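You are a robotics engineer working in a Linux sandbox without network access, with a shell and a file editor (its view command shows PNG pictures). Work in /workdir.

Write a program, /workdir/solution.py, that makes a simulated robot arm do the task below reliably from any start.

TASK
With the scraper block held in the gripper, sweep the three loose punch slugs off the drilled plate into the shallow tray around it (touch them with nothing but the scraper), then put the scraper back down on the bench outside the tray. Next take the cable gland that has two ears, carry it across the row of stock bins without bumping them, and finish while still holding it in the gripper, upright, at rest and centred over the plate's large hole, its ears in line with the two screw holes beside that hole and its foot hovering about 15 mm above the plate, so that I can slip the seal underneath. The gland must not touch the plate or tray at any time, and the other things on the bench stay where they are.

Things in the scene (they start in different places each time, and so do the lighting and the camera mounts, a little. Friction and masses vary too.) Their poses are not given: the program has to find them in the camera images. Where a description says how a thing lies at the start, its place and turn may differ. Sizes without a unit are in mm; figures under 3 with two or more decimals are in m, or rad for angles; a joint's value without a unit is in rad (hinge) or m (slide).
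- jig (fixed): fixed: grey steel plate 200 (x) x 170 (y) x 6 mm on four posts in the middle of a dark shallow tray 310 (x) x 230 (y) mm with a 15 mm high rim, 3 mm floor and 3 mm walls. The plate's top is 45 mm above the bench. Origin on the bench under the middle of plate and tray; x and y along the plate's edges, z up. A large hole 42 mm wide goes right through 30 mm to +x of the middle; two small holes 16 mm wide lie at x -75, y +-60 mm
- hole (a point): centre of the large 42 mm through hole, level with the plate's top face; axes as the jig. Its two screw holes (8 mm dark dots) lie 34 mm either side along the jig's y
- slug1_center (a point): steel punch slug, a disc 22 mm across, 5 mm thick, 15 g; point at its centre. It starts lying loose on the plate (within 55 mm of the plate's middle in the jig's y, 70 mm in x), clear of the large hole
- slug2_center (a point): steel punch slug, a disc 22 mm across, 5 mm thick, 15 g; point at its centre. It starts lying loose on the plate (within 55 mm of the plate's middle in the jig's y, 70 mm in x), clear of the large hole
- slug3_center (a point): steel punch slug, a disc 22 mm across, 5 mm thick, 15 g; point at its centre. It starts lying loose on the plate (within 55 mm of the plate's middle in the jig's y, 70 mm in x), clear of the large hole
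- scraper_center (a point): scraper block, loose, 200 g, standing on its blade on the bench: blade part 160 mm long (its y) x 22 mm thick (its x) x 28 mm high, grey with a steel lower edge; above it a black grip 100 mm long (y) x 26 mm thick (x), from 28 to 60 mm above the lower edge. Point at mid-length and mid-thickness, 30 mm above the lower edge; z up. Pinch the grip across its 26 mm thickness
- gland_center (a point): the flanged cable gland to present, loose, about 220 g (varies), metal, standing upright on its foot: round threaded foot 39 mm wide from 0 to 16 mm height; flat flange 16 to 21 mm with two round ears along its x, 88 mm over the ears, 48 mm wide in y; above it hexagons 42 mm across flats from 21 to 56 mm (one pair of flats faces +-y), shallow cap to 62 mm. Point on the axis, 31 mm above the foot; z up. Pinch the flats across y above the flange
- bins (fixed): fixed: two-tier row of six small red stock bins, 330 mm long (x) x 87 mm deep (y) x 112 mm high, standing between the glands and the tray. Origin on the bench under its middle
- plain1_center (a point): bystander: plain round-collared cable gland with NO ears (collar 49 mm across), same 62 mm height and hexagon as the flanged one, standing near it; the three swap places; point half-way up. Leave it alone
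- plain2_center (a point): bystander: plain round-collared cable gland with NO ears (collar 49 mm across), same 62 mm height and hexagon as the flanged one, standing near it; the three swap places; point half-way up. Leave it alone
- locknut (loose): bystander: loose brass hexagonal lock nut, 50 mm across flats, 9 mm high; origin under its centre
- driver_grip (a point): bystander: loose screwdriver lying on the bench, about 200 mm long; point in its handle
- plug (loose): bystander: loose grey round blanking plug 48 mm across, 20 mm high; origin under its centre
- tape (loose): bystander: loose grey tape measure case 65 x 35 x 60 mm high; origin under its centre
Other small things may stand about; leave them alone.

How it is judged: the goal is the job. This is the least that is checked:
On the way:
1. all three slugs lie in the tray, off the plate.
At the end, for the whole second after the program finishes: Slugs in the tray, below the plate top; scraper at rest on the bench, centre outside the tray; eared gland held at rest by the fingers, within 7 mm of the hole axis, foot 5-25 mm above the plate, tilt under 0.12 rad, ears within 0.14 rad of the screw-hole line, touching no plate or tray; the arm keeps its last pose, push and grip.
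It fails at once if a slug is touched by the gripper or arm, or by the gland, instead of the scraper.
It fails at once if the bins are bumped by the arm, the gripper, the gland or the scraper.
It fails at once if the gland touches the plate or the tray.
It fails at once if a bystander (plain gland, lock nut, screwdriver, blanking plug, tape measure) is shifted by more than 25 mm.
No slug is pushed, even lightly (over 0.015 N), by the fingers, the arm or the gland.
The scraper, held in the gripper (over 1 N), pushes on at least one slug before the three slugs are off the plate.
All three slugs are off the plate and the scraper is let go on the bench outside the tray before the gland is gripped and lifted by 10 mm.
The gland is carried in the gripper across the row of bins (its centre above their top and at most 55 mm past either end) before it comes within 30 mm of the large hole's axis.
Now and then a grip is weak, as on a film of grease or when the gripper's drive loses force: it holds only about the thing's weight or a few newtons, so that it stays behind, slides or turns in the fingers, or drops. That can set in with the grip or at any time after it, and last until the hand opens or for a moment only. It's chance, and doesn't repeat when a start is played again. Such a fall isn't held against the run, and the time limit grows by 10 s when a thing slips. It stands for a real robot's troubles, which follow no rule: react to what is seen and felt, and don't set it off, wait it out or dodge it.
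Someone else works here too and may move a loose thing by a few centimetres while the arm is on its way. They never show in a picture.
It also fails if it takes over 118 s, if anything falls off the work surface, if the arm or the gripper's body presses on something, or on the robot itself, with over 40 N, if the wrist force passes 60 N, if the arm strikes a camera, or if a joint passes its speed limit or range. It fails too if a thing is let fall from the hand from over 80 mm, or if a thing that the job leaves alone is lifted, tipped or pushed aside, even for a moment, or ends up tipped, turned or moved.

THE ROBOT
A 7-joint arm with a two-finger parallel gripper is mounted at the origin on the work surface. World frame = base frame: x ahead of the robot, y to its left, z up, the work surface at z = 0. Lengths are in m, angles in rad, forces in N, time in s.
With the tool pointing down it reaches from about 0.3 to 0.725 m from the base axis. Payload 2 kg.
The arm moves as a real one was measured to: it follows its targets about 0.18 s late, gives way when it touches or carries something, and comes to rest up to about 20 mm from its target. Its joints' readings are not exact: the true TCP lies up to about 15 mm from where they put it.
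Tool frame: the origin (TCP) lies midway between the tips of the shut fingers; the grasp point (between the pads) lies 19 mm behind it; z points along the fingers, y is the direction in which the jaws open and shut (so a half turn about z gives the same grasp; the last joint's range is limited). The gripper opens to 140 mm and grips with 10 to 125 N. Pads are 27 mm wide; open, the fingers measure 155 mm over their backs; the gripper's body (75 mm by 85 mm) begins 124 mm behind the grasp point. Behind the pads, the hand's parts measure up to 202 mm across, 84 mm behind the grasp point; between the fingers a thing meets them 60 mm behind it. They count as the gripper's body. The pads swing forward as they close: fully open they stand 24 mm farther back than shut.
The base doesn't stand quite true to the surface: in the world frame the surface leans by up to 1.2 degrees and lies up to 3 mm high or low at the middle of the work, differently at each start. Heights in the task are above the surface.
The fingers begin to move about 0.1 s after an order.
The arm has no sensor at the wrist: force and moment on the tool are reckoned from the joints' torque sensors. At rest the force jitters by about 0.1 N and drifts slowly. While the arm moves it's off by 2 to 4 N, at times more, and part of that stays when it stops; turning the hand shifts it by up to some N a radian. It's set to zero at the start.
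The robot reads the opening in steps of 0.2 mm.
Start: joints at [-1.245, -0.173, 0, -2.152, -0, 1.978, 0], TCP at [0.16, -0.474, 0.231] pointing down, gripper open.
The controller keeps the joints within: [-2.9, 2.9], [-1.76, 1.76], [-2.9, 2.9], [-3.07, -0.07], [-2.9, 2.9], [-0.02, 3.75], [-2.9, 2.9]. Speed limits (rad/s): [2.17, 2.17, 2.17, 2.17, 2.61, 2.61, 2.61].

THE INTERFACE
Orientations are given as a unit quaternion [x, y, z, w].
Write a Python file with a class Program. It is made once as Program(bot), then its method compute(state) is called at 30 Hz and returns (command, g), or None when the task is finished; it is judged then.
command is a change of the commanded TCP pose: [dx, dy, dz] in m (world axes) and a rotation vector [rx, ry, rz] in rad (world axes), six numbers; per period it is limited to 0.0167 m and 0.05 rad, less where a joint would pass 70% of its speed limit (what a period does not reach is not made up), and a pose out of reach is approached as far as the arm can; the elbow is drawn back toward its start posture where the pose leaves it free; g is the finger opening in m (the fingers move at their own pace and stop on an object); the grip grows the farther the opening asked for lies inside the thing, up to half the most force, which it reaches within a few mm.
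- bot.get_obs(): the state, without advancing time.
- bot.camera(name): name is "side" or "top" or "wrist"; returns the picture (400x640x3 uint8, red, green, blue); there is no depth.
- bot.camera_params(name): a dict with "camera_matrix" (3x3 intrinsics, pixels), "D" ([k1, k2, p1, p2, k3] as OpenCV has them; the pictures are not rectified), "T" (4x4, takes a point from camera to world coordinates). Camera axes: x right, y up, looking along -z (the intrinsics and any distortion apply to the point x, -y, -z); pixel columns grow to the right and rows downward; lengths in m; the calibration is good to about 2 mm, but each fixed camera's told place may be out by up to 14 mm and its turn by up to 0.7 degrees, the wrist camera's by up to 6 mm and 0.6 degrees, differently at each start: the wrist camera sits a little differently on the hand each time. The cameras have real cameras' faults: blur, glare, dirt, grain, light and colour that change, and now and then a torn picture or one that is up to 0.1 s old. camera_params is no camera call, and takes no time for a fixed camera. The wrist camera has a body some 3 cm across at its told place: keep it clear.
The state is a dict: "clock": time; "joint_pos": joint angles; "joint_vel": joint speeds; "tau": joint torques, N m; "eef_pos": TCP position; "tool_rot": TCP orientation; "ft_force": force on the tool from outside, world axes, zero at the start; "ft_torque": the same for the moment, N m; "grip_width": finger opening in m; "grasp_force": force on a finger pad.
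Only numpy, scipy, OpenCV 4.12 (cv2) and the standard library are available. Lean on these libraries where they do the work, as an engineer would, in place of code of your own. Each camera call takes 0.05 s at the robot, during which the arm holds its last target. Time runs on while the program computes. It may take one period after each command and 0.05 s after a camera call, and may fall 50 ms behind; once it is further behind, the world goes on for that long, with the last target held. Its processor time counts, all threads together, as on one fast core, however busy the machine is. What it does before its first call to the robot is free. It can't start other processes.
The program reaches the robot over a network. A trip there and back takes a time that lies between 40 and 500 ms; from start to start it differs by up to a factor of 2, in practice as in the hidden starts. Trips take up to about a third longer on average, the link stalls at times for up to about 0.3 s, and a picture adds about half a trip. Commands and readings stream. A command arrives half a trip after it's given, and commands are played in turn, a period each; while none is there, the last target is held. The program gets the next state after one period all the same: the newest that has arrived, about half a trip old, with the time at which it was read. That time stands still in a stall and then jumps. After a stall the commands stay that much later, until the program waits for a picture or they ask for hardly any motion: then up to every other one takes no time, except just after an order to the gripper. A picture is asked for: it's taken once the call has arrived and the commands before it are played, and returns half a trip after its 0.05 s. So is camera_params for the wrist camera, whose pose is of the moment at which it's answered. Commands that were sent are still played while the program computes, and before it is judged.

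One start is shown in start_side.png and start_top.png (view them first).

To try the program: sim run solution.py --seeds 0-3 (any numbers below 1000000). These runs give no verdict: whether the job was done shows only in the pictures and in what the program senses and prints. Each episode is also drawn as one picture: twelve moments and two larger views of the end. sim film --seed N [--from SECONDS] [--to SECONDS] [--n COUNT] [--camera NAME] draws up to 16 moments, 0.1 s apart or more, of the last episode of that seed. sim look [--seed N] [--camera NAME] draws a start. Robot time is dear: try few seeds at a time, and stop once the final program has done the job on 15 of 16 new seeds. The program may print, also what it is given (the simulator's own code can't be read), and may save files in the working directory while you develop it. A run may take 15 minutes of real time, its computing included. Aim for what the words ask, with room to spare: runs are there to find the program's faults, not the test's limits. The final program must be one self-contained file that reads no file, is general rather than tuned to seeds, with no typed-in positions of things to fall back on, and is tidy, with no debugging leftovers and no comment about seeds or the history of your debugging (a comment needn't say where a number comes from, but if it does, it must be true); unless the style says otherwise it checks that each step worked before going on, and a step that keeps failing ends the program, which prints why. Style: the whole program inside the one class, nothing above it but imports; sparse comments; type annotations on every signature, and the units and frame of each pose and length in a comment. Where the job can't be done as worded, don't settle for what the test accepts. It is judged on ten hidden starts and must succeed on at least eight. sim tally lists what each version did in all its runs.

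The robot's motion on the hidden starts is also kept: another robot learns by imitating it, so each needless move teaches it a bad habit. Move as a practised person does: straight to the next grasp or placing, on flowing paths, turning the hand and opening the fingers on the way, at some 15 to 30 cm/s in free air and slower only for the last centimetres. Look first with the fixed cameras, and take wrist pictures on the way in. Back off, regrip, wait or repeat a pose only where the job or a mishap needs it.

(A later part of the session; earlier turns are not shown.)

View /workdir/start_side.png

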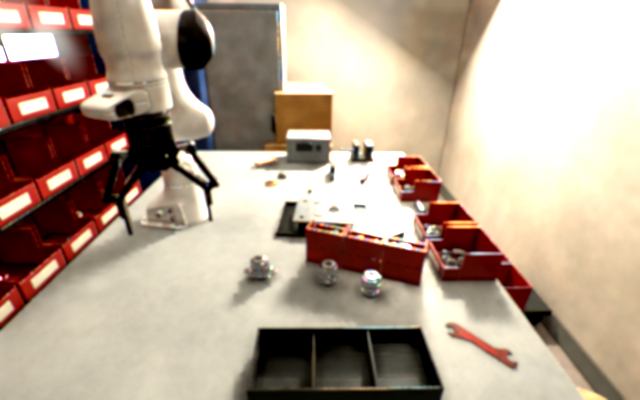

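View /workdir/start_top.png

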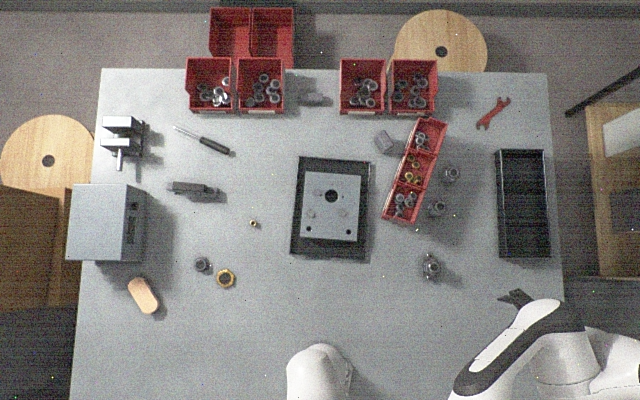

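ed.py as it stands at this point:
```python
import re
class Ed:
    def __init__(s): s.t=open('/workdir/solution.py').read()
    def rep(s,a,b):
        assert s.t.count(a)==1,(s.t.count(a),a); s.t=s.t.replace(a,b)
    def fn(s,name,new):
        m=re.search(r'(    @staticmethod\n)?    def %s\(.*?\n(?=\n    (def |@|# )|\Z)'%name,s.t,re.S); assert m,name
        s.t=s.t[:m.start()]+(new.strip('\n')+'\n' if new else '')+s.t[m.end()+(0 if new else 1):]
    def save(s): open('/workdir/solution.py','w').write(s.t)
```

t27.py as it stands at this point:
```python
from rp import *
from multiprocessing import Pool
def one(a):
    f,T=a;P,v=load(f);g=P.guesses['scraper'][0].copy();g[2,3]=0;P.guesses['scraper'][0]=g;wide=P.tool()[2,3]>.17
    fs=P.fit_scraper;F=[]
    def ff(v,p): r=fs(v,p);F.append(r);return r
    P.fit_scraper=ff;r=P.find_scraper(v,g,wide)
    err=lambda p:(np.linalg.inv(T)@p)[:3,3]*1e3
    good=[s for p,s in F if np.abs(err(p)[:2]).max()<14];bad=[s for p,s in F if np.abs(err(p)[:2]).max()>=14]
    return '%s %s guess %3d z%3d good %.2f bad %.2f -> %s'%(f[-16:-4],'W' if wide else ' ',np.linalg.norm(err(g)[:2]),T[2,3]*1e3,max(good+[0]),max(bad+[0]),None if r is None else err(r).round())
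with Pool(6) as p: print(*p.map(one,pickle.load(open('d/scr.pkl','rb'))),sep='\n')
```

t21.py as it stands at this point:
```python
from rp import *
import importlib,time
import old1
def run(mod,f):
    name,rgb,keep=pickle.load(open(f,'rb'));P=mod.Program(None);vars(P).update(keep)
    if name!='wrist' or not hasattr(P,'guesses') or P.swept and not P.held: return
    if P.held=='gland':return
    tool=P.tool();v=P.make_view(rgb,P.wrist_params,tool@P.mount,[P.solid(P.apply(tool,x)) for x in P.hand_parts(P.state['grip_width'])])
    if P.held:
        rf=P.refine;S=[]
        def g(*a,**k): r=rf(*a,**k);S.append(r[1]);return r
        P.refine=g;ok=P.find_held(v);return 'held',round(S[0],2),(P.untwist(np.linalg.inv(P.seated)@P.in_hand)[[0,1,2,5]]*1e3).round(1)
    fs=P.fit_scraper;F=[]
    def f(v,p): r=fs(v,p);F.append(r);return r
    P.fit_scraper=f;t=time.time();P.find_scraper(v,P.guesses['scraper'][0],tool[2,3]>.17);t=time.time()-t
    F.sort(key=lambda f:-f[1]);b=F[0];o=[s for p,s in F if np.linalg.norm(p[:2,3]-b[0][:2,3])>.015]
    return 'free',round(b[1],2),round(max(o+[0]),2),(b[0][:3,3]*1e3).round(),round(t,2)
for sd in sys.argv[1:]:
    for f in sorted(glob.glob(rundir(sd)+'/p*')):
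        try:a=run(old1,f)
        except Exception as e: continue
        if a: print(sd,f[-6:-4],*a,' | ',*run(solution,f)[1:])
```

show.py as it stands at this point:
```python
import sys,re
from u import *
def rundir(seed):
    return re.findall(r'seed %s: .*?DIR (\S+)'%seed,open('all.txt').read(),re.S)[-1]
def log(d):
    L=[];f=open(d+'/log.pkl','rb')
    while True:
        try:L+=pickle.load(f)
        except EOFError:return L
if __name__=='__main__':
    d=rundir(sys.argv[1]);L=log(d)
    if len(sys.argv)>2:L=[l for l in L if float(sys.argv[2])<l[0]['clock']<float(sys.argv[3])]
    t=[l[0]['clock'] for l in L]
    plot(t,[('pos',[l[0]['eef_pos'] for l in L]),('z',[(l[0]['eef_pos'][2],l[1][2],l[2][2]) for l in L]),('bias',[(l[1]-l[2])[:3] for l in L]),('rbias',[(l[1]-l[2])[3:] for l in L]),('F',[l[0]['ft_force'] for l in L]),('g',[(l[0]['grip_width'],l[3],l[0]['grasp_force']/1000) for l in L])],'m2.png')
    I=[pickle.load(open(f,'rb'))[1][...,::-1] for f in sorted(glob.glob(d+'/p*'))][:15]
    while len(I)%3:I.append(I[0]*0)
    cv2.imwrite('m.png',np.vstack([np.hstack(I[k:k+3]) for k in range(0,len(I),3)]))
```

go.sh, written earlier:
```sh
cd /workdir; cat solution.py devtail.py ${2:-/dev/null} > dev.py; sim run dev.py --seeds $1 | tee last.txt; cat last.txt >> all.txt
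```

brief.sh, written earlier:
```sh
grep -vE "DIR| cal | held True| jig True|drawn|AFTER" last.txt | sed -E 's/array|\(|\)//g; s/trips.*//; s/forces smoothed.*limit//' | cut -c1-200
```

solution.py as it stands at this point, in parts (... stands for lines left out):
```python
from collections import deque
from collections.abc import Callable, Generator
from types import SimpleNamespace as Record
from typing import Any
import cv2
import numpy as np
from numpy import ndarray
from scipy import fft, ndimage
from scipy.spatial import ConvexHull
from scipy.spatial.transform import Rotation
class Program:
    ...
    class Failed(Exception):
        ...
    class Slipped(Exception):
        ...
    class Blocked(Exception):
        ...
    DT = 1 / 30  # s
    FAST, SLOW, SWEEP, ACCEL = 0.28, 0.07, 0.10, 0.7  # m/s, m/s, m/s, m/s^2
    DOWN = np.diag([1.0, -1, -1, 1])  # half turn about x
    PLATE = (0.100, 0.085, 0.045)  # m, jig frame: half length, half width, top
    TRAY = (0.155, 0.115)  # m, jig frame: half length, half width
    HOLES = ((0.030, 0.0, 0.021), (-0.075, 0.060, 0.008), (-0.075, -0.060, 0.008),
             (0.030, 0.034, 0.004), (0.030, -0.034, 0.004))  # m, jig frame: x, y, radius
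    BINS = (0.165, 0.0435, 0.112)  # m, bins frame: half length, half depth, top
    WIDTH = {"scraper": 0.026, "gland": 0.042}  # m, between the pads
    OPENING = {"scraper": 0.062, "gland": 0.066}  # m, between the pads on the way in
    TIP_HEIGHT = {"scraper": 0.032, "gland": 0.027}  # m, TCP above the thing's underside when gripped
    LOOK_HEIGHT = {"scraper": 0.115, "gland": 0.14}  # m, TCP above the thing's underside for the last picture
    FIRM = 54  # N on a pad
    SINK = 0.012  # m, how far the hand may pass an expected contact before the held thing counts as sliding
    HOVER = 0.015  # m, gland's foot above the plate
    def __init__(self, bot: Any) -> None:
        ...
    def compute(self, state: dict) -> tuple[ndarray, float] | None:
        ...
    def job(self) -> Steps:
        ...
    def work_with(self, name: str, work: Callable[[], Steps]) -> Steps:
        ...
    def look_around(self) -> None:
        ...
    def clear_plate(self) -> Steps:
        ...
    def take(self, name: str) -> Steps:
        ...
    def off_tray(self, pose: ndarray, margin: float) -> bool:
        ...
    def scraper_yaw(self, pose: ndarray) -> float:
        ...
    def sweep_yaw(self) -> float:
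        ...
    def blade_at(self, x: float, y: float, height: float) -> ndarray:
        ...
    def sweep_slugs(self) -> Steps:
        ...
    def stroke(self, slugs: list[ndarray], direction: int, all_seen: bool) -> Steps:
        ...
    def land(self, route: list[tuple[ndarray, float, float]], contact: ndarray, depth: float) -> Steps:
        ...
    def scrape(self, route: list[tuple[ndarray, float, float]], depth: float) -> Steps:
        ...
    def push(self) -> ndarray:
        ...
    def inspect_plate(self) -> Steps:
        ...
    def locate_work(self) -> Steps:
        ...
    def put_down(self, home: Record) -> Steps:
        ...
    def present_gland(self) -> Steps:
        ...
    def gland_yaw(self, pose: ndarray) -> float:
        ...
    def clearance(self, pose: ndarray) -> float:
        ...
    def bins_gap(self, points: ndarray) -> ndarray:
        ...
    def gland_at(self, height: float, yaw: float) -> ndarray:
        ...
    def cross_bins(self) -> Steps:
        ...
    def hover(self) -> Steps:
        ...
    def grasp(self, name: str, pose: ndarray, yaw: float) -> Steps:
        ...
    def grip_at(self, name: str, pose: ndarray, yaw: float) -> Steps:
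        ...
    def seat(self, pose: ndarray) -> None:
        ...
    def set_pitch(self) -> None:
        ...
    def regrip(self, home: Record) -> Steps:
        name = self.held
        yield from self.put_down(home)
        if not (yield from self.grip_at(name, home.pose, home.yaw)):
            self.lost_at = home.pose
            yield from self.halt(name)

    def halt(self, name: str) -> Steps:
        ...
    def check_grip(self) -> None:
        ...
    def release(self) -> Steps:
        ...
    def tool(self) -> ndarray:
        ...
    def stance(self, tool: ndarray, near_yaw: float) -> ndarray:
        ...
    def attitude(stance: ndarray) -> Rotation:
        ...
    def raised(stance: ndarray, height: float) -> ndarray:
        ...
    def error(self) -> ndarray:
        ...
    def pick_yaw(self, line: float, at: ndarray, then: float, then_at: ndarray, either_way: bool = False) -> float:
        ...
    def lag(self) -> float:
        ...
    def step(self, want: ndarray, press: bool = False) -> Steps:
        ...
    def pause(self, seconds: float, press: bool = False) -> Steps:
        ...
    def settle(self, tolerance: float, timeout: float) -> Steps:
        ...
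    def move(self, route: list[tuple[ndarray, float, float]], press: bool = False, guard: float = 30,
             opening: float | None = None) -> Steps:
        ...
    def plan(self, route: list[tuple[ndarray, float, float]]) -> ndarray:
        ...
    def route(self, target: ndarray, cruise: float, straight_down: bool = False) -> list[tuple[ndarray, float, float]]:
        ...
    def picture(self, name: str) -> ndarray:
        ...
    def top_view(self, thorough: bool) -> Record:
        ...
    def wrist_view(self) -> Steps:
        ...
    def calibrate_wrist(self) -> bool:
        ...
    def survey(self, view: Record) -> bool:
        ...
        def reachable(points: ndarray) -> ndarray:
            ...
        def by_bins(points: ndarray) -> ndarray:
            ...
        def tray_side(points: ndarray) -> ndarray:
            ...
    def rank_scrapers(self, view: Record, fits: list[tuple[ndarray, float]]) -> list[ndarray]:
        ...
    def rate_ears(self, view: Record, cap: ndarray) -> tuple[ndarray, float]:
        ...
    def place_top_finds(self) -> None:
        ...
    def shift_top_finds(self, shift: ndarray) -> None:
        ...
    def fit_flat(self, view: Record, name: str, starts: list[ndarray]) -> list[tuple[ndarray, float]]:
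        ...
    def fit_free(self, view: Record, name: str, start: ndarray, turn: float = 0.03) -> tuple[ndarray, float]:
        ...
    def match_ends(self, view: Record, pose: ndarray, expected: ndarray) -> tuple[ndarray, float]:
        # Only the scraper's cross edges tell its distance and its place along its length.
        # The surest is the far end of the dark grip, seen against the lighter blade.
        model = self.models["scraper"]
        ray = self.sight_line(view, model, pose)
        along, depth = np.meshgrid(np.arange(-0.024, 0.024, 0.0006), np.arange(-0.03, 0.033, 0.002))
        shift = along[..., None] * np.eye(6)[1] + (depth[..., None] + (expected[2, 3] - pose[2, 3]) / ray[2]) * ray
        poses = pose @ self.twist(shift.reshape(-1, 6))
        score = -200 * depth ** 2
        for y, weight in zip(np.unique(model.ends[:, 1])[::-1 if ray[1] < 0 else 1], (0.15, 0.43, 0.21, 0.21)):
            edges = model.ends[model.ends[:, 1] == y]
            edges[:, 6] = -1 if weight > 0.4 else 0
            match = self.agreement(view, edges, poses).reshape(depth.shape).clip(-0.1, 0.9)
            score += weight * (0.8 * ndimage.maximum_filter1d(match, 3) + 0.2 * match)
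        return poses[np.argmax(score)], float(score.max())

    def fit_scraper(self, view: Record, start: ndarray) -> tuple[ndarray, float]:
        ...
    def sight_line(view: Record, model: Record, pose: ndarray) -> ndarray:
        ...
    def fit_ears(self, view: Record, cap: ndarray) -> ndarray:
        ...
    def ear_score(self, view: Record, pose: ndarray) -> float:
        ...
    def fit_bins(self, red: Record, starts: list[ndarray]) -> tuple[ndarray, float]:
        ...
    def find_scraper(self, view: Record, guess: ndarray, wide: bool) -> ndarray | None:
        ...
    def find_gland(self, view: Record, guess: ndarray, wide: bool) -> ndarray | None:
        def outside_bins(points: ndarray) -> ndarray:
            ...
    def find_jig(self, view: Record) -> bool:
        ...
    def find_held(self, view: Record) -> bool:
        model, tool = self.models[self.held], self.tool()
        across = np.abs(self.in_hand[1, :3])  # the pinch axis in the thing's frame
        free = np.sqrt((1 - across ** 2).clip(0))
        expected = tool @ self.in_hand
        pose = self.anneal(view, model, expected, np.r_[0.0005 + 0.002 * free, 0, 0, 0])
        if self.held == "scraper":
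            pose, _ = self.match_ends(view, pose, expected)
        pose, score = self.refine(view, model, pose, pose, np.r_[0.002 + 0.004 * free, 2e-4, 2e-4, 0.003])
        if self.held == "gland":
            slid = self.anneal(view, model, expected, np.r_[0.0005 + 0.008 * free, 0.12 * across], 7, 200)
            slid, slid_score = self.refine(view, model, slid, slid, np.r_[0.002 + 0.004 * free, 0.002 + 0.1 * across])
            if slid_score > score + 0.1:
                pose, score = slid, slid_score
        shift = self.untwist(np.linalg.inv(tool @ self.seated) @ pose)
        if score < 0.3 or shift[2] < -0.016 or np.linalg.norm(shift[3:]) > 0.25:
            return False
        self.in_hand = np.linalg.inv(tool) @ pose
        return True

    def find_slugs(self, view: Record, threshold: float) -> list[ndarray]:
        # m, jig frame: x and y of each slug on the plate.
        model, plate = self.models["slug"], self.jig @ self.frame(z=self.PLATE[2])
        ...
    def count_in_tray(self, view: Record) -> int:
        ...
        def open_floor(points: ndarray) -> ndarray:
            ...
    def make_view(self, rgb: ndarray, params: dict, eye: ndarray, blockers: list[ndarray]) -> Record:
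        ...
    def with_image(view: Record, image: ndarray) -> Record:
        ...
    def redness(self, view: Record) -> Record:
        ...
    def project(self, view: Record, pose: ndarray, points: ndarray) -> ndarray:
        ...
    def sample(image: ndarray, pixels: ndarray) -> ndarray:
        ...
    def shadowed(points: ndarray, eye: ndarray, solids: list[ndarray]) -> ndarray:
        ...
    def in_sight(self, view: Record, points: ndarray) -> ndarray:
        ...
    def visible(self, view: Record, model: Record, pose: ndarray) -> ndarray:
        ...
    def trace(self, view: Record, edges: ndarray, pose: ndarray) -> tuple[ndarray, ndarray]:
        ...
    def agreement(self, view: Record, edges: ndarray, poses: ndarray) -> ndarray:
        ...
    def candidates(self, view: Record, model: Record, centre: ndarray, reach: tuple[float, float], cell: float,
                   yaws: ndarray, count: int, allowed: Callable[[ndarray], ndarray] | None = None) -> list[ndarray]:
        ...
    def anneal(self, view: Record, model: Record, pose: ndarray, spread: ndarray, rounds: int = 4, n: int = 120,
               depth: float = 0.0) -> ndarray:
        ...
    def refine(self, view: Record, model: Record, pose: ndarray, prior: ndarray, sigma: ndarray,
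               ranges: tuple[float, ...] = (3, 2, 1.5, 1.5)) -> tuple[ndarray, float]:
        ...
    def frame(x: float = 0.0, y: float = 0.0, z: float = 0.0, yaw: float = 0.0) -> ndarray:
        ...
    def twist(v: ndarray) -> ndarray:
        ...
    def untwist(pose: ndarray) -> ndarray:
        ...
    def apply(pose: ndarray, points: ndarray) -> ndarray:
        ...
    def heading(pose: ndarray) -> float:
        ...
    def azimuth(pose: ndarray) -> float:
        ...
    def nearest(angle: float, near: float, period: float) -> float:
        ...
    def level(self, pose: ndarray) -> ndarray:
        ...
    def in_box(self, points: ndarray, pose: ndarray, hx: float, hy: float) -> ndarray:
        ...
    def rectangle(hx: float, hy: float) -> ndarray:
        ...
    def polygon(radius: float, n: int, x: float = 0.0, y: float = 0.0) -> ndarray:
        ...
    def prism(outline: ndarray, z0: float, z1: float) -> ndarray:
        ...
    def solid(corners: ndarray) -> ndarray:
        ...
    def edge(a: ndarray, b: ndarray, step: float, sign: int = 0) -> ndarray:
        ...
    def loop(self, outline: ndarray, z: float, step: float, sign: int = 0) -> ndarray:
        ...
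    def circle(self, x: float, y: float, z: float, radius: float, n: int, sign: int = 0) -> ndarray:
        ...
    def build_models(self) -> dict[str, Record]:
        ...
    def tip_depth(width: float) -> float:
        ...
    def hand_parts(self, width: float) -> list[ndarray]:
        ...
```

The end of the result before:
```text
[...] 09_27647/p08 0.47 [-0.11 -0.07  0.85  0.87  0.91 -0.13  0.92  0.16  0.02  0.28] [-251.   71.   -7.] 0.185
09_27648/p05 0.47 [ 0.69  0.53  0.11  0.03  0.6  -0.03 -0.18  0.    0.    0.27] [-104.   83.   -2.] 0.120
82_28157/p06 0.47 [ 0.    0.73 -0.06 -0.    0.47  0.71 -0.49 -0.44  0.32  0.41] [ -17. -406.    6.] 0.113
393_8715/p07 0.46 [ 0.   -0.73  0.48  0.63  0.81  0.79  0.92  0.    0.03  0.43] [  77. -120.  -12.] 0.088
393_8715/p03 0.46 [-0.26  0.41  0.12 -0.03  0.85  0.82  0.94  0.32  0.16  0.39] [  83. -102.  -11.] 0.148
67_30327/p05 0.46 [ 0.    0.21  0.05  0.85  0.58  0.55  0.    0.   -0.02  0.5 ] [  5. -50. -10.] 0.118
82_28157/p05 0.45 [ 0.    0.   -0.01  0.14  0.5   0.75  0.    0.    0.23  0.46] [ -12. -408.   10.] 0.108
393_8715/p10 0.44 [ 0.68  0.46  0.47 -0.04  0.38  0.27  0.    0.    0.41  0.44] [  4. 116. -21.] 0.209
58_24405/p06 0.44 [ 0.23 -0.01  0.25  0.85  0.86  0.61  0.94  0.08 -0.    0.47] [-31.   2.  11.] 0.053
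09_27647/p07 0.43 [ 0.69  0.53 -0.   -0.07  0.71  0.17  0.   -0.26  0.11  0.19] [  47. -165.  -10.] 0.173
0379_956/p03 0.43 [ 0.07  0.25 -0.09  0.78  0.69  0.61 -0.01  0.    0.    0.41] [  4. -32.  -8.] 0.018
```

```bash
cd /workdir && cat > t29.py <<'E'
import pickle,numpy as np
R=pickle.load(open('d/feat.pkl','rb'));X=[x for o in R for x in o]
def ev(name,f):
    g=[max(f(x) for x in o if x[1]) for o in R if any(x[1] for x in o)];b=[f(x) for x in X if not x[1]]
    m=[max(f(x) for x in o if x[1])-max([f(x) for x in o if not x[1]]+[0]) for o in R if any(x[1] for x in o)]
    print(name,'good',np.sort(g)[:9].round(2),'bad',np.sort(b)[::-1][:6].round(2),'margin',np.sort(m)[:4].round(2))
ev('old',lambda x:x[2])
E=lambda x:x[3][:4].clip(0).mean();S=lambda x:x[3][4:6].mean();Sm=lambda x:x[3][4:6].min();B=lambda x:max(0,x[3][8]);A=lambda x:x[3][9]
ev('ES',lambda x:(E(x)+S(x))/2)
ev('ESm',lambda x:(E(x)+Sm(x))/2)
ev('ESB',lambda x:(E(x)+S(x))/2-.3*B(x))
ev('ESmB',lambda x:(E(x)+Sm(x))/2-.3*B(x))
ev('EA',lambda x:(E(x)+A(x))/2)
ev('EAB',lambda x:(E(x)+A(x))/2-.3*B(x))
ev('ESAB',lambda x:(E(x)+Sm(x)+A(x))/3-.3*B(x))
ev('6',lambda x:x[3][:6].mean()-.3*B(x))
E
python3 t29.py
```

```text
old good [0.36 0.41 0.43 0.45 0.46 0.46 0.47 0.51 0.6 ] bad [0.72 0.72 0.67 0.66 0.64 0.59] margin [-0.21 -0.19 -0.13 -0.06]
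ES good [0.51 0.55 0.55 0.56 0.56 0.57 0.6  0.63 0.64] bad [0.58 0.57 0.57 0.56 0.56 0.56] margin [0.02 0.03 0.13 0.17]
ESm good [0.49 0.5  0.53 0.54 0.54 0.55 0.59 0.6  0.61] bad [0.56 0.55 0.55 0.55 0.55 0.54] margin [0.04 0.04 0.12 0.2 ]
ESB good [0.51 0.55 0.55 0.56 0.56 0.57 0.6  0.63 0.64] bad [0.57 0.56 0.56 0.56 0.55 0.55] margin [0.01 0.09 0.15 0.2 ]
ESmB good [0.49 0.5  0.53 0.53 0.54 0.55 0.59 0.59 0.61] bad [0.56 0.55 0.54 0.54 0.53 0.53] margin [0.04 0.09 0.14 0.2 ]
EA good [0.44 0.44 0.46 0.46 0.47 0.48 0.5  0.51 0.52] bad [0.48 0.47 0.46 0.46 0.46 0.44] margin [0.07 0.09 0.09 0.1 ]
EAB good [0.44 0.44 0.46 0.46 0.47 0.48 0.5  0.51 0.51] bad [0.47 0.46 0.45 0.44 0.43 0.43] margin [0.09 0.1  0.11 0.13]
ESAB good [0.5  0.52 0.52 0.52 0.53 0.57 0.57 0.58 0.59] bad [0.58 0.58 0.58 0.57 0.55 0.55] margin [0.11 0.11 0.15 0.15]
6 good [0.45 0.47 0.51 0.51 0.51 0.52 0.53 0.58 0.58] bad [0.47 0.45 0.45 0.44 0.44 0.44] margin [0.06 0.06 0.15 0.18]
```

```bash
cd /workdir && python3 - <<'E'
from ed import Ed
e=Ed();r=e.rep
e.fn('fit_scraper','''
    def fit_scraper(self, view: Record, start: ndarray) -> tuple[ndarray, float]:
        # Its four cross edges and the grip's two sides count alike; sides that run on past the ends count against it.
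        model = self.models["scraper"]
        pose = self.anneal(view, model, start, np.array([0.0015, 0.001, 0, 0, 0, 0.025]))
        pose = self.match_ends(view, pose, start)
        pose, _ = self.refine(view, model, pose, pose, np.array([0.01, 0.003, 0.003, 0.005, 0.005, 0.1]))
        nudged = pose @ self.nudges(1)
        lines = [self.agreement(view, self.visible(view, Record(edges=line, solids=model.solids), pose), nudged).max()
                 for line in model.lines]
        return pose, float(np.mean(lines) - 0.3 * max(0, self.agreement(view, model.beyond, pose[None])[0]))

    def nudges(self, steps: int) -> ndarray:
        # Level shifts on a grid of 1 mm, in a thing's own frame.
        grid = 0.001 * np.arange(-steps, steps + 1)
        return np.array([self.frame(x, y) for x in grid for y in grid])
''')
r('''        steps = np.linspace(-0.002, 0.002, 5)  # m
        nudges = np.array([self.frame(x, y) for x in steps for y in steps])
''','''        nudges = self.nudges(2)
''')
r('expected: ndarray) -> tuple[ndarray, float]:','expected: ndarray) -> ndarray:')
r('return poses[np.argmax(score)], float(score.max())','return poses[np.argmax(score)]')
r('pose, _ = self.match_ends(view, pose, expected)','pose = self.match_ends(view, pose, expected)')
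r('''            sides=outlines[(np.abs(outlines[:, 4]) > 0.5) & (outlines[:, 2] > 0.05)],
''','''            lines=[ends[ends[:, 1] == y] for y in np.unique(ends[:, 1])]
            + [outlines[(outlines[:, 4] * side > 0.5) & (outlines[:, 2] > 0.05)] for side in (-1, 1)],
''')
r('''        if score < 0.6:
            return None
        self.guesses["scraper"][0] = self.level(pose)
''','''        if score < 0.45:
            return None
        self.guesses["scraper"][0] = self.frame(*pose[:2, 3], guess[2, 3], self.heading(pose))
''')
r('''Record(pose=self.tool() @ self.in_hand, yaw=yaw)''','''Record(pose=self.tool() @ self.in_hand, yaw=yaw, height=self.tool()[2, 3])''')
r('''home.yaw)
        cruise''','''home.yaw)
        target[2] = home.height
        cruise''')
r('pose and hand yaw at which each thing was picked up',"each thing's pose, and the TCP's yaw and z, at pick-up")
e.save()
E
export OMP_NUM_THREADS=1; python3 t27.py; python3 t21.py 8 11 13 17 18 31 32 201 301 | grep held | cut -d'|' -f1,2
```

```text
57_24402/p03   guess  62 z  0 good 0.73 bad 0.21 -> [-2. -0.  1.]
58_24403/p05   guess  10 z -2 good 0.64 bad 0.34 -> [ 1. -4.  2.]
58_24405/p05   guess  82 z -2 good 0.00 bad 0.21 -> None
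58_24405/p06 W guess  82 z -2 good 0.76 bad 0.47 -> [-5. -1.  7.]
58_24405/p07   guess   5 z -2 good 0.66 bad 0.25 -> [-3.  0.  8.]
81_28155/p03   guess   8 z -3 good 0.64 bad 0.20 -> [-4. -5.  6.]
81_28158/p03   guess  28 z 10 good 0.75 bad 0.32 -> [-1. -3.  2.]
82_28156/p05   guess  17 z  5 good 0.74 bad 0.29 -> [ 1. -2. -0.]
82_28157/p05   guess 444 z -2 good 0.00 bad 0.30 -> None
82_28157/p06 W guess 444 z -2 good 0.00 bad 0.33 -> None
82_28157/p07 W guess  16 z -2 good 0.66 bad 0.42 -> [ 2. -2.  3.]
82_28157/p08   guess   2 z -2 good 0.72 bad 0.26 -> [-0. -1.  2.]
67_30327/p05   guess  67 z  4 good 0.60 bad 0.38 -> [ 5. -4.  1.]
67_30327/p06   guess   4 z  4 good 0.63 bad 0.29 -> [ 2. -3. -2.]
71_30506/p03   guess  24 z  9 good 0.77 bad 0.35 -> [-5.  3.  4.]
78_30942/p03   guess  40 z 18 good 0.62 bad 0.37 -> [ 2. -4. -7.]
84_31141/p03   guess  44 z  7 good 0.73 bad 0.27 -> [-0. -1.  0.]
62_32696/p05   guess  59 z -2 good 0.65 bad 0.34 -> [ 3. -2.  3.]
0379_956/p03   guess  15 z  0 good 0.66 bad 0.38 -> [ 4. -1.  1.]
393_8711/p05   guess  14 z  5 good 0.52 bad 0.21 -> [-1. -1.  1.]
393_8715/p03   guess  25 z  6 good 0.70 bad 0.42 -> [-12.  -1.  -4.]
393_8715/p04   guess 134 z  6 good 0.47 bad 0.40 -> [ -2. -13.  -7.]
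393_8715/p05   guess  94 z  6 good 0.70 bad 0.28 -> [-2. -1. -4.]
393_8715/p06   guess  95 z  6 good 0.73 bad 0.40 -> [-2.  0. -3.]
393_8715/p07   guess  99 z  6 good 0.73 bad 0.41 -> [-1.  0. -3.]
393_8715/p08   guess  98 z  6 good 0.74 bad 0.41 -> [-0.  0. -4.]
393_8715/p09   guess  92 z  6 good 0.75 bad 0.44 -> [-0.  1. -4.]
393_8715/p10 W guess  92 z  6 good 0.69 bad 0.42 -> [ 3. -1. -6.]
393_8715/p11   guess   3 z  6 good 0.73 bad 0.44 -> [-1. -0. -3.]
394_8716/p03   guess  31 z  1 good 0.66 bad 0.25 -> [ 2. -2. -1.]
08_12975/p03   guess  27 z  8 good 0.75 bad 0.12 -> [-2. -2. -3.]
08_12976/p03   guess  20 z  4 good 0.65 bad 0.20 -> [ 0. -1.  1.]
08_12977/p03   guess   9 z  3 good 0.73 bad 0.31 -> [-4. -3.  1.]
08_12979/p05   guess  12 z  2 good 0.70 bad 0.27 -> [-4.  1. -2.]
09_27647/p03   guess  12 z  8 good 0.51 bad 0.28 -> [ 1.  0. -6.]
09_27647/p04 W guess  12 z  8 good 0.53 bad 0.38 -> [  0.   2. -12.]
09_27647/p05 W guess  76 z  8 good 0.58 bad 0.39 -> [  3.  -0. -11.]
09_27647/p06 W guess 132 z  8 good 0.00 bad 0.45 -> [ 41. 189. -18.]
09_27647/p07 W guess  12 z  8 good 0.51 bad 0.31 -> [ 0.  2. -7.]
09_27647/p08 W guess  76 z  8 good 0.61 bad 0.43 -> [-1.  1. -0.]
09_27647/p09   guess  32 z  8 good 0.45 bad 0.21 -> None
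09_27647/p10 W guess  32 z  8 good 0.51 bad 0.45 -> [ -2.   5. -10.]
09_27647/p11 W guess 132 z  8 good 0.58 bad 0.32 -> [  8.  -1. -11.]
09_27648/p05   guess  53 z  5 good 0.75 bad 0.44 -> [-4.  2. -5.]
8 04 held 0.62 [-0.2  0.1  0.4 -1.1]  |  0.62 [-0.1 -0.9  3.8 -1.2]
8 05 held 0.7 [-0.2 -0.4  1.3 -2.1]  |  0.68 [-0.1 -1.   3.1 -1.5]
11 08 held 0.7 [  0.1  -1.1 -10.1   1.3]  |  0.66 [  0.2  -1.1 -10.9   1.7]
11 09 held 0.8 [  0.2  -0.7 -10.1   0.7]  |  0.71 [ 0.  -0.3 -9.3  0.3]
13 06 held 0.47 [-0.8  2.   2.5  0.6]  |  0.54 [-0.8  1.7  4.2  1.8]
13 07 held 0.71 [-0.3  1.5  2.7 -0.1]  |  0.65 [-0.1  1.4  4.4 -0.2]
17 04 held 0.7 [ 0.8 -3.1 -5.   0.1]  |  0.61 [ 0.4 -3.2 -5.3 -0.4]
17 05 held 0.76 [ 0.3 -3.3 -9.6  0.3]  |  0.7 [ 0.2 -3.  -8.   0.7]
18 04 held 0.29 [ 0.1  1.5 -2.8 -0.2]  |  0.51 [ 0.1  1.5 -3.  -1.2]
18 05 held 0.54 [ 0.2 -1.4 -6.8 -0.2]  |  0.57 [ 0.3 -1.3 -7.2  0.1]
18 06 held 0.32 [-0.1  0.4 -4.2 -0.3]  |  0.53 [ 0.1  1.7 -2.8 -0.7]
18 07 held 0.31 [-0.1  0.9 -3.5 -0.3]  |  0.54 [ 0.1  1.5 -3.1 -0.7]
18 08 held 0.49 [-0.3 -0.9 -6.6  0.7]  |  0.54 [ 0.   1.7 -3.2  0.5]
18 09 held 0.68 [ 0.  -1.  -8.4  1.1]  |  0.67 [ 0.2 -0.7 -7.4  1.7]
31 06 held 0.53 [ 0.2 -0.3 -4.3  1.4]  |  0.5 [ 0.3 -0.3 -4.6  2.3]
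31 07 held 0.61 [-0.1 -2.3 -5.7  0.9]  |  0.6 [-0.2 -2.4 -5.1  1.7]
32 12 held 0.54 [-0.5  0.9  4.3 -0.5]  |  0.57 [-0.2  0.4  6.9 -1.8]
32 13 held 0.56 [-0.3  0.6  5.9 -0.4]  |  0.49 [-2.   0.4  6.4 -1.9]
201 04 held 0.69 [-0.3  1.9 -2.4 -0.2]  |  0.57 [-0.3  2.1  1.6  0.6]
201 05 held 0.44 [-2.   1.6 -0.9 -0. ]  |  0.51 [-2.2  1.4  2.5  2.3]
301 06 held 0.57 [ 0.  -3.1 27.6 -0.4]  |  0.61 [-2.1 -1.7 12.3  1.3]
301 07 held 0.62 [-0.4 -3.5 26.9  2.3]  |  0.61 [-0.5 -4.1 27.8  2.5]
```

```bash
cd /workdir && python3 - <<'E'
from ed import Ed
e=Ed();r=e.rep
r('if score < 0.45:','if score < 0.4:')
r('expected: ndarray) -> ndarray:','expected: ndarray, doubt: float) -> ndarray:')
r("""        # The surest is the far end of the dark grip, seen against the lighter blade.
""","""        # The surest is the far end of the dark grip, seen against the lighter blade.
        # doubt: m, how far off the expected height may be.
""")
r('score = -200 * depth ** 2','score = -0.02 * (depth / doubt) ** 2')
r('self.match_ends(view, pose, start)','self.match_ends(view, pose, start, 0.01)')
r('self.match_ends(view, pose, expected)','self.match_ends(view, pose, expected, 0.022)')
r('''        self.in_hand = np.linalg.inv(tool) @ pose
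        return True
''','''        self.in_hand = np.linalg.inv(tool) @ pose
        if shift[2] > 0.018 and self.held == "scraper" and not self.swept:
            self.homes["scraper"].pose[2, 3] += shift[2]
            raise self.Slipped("the fingertips reach too near the blade's edge")
        return True
''')
r('''            self.lost_at = home.pose
            yield from self.halt(name)
''','''            self.lost_at = home.pose
            yield from self.halt(name)
        home.height = home.pose[2, 3] + self.TIP_HEIGHT[name]
''')
e.save()
E
sed -n '/def sweep_slugs/,/def stroke/p;/def regrip/,/def halt/p' solution.py; bash go.sh 301,305 >/dev/null; bash brief.sh; python3 show.py 305
```

View /workdir/m2.png

```text
    def sweep_slugs(self) -> Steps:
        aside, direction = 0.055 * self.home_side, -1  # m, jig y; sign along the jig's x
        yield from self.move(self.route(self.blade_at(0.02, aside, 0.055), self.jig[2, 3] + 0.14))
        slugs, left = yield from self.inspect_plate()
        self.place_top_finds()
        for _ in range(5):
            yield from self.stroke(slugs, direction, len(slugs) >= left)
            yield from self.move([(self.raised(self.want + self.error() * np.eye(6)[2], 0.025), self.FAST, 0.015),
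                                  (self.blade_at(direction * 0.07, aside, 0.06), self.FAST, 0)])
            slugs, left = yield from self.inspect_plate()
            if left and not slugs:
                yield from self.move([(self.blade_at(-direction * 0.01, aside, 0.06), self.FAST, 0)])
                slugs, left = yield from self.inspect_plate()
            if not slugs:
                return
            print(f"{len(slugs)} slug(s) still on the plate: sweeping again.")
            direction = 1 if max(x for x, _ in slugs) > 0.075 else -1
        raise self.Failed("slugs stay on the plate")

    def stroke(self, slugs: list[ndarray], direction: int, all_seen: bool) -> Steps:
    def regrip(self, home: Record) -> Steps:
        name = self.held
        yield from self.put_down(home)
        if not (yield from self.grip_at(name, home.pose, home.yaw)):
            self.lost_at = home.pose
            yield from self.halt(name)
        home.height = home.pose[2, 3] + self.TIP_HEIGHT[name]

    def halt(self, name: str) -> Steps:
seed 301: ran 43.17 s, 0.91 s of it while the program computed
  peaks : {'wrist_N': 10.31, 'joint_speed': 0.38}; upsets: ['scraper was moved 23 mm at 5.8 s']
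  printed:
    7.1 scraper [0.4482, 0.4552, 0.0001], [ 0.0453,  0.0236, -0.0342], [0.6792] 
    9.7 grasp scraper True err [ 0.0039 -0.0014  0.0009 -0.0125 -0.011  -0.0001] w 0.0239 F 63.1
    12.9 slugs [[75.0, 30.0], [-73.0, -44.0], [30.0, -51.0]] tray 0
    14.6 land scraper dz -0.0056 [ 0.1 -2.1  4.  -0.7 -0.1  0.4]
    19.2 slugs [] tray 3
    22.1 land scraper dz -0.0003 [-1.8 -3.4  4.1 -0.3  0.1  0.4]
    27.9 gland [ 0.5216, -0.4415,  0.0048], [-0.0077, -0.0019, -0.0457], [0.6042], 'room', [0.039, 0.032, 0.038]
    30.0 grasp gland True err [ 0.0017 -0.0024  0.0032  0.0017  0.0051  0.0061] w 0.0394 F 63.0
    34.6    FOOT [-0.0081 -0.0003  0.0465 -0.0069  0.0102  1.5725]
    38.1    FOOT [ 0.0047 -0.0038  0.0155 -0.0015  0.0105  1.5658]
    40.8    FOOT [ 0.0006 -0.0005  0.015  -0.0002 -0.0012  1.5718]
    41.7    FOOT [ 0.0004 -0.0004  0.0149 -0.001  -0.0014  1.5732]
    Done: the gland hovers over the large hole.
seed 305: ran 27.69 s, 1.85 s of it while the program computed
  peaks : {'wrist_N': 53.85, 'joint_speed': 0.58}; upsets: ['scraper was moved 32 mm at 4.6 s']
  printed:
    6.4 scraper [ 0.437 ,  0.5045, -0.0016], [ 0.0146,  0.0021, -0.0006], [0.5102] 
    The fingers met something on the way to the scraper: looking again.
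    8.1 grasp scraper False err [-0.001  -0.     -0.0267  0.0007  0.001  -0.015 ] w 0.0619 F 4.6
    10.1 scraper [ 0.4347,  0.5026, -0.0016], [-0.0014,  0.0028,  0.004 ], [0.4876] 
    11.9 scraper [0.5263, 0.5805, 0.0062], [ 0.0543, -0.1073, -0.0366], [0.3019] 
    14.3 scraper [0.4326, 0.502 , 0.0159], [-0.0584,  0.1073,  0.0192], [0.5406] 
    16.6 scraper None 
    The scraper is not where expected: looking wider.
    18.6 scraper [ 0.4387,  0.5062, -0.0094], [ 0.0028, -0.0068,  0.0165], [0.5422] 
    20.4 scraper [0.434 , 0.5031, 0.0199], [-0.002 ,  0.0052,  0.0115], [0.3844] 
    The fingers met something on the way to the scraper: looking again.
    21.5 grasp scraper False err [-0.0021  0.0078  0.021   0.0297 -0.0147  0.0026] w 0.0621 F 14.7
    23.2 scraper [0.4347, 0.5079, 0.0007], [ 0.0045, -0.0018, -0.0136], [0.4672] 
    24.8 scraper [ 0.4335,  0.5032, -0.0101], [-0.0042,  0.0022, -0.0046], [0.4226] 
    The fingers met something on the way to the scraper: looking again.
    26.2 grasp scraper False err [-0.0027  0.0067  0.0502  0.0374 -0.0165 -0.0172] w 0.0621 F 22.5
    Stopped: could not find the scraper standing and grip it.
2 run
```

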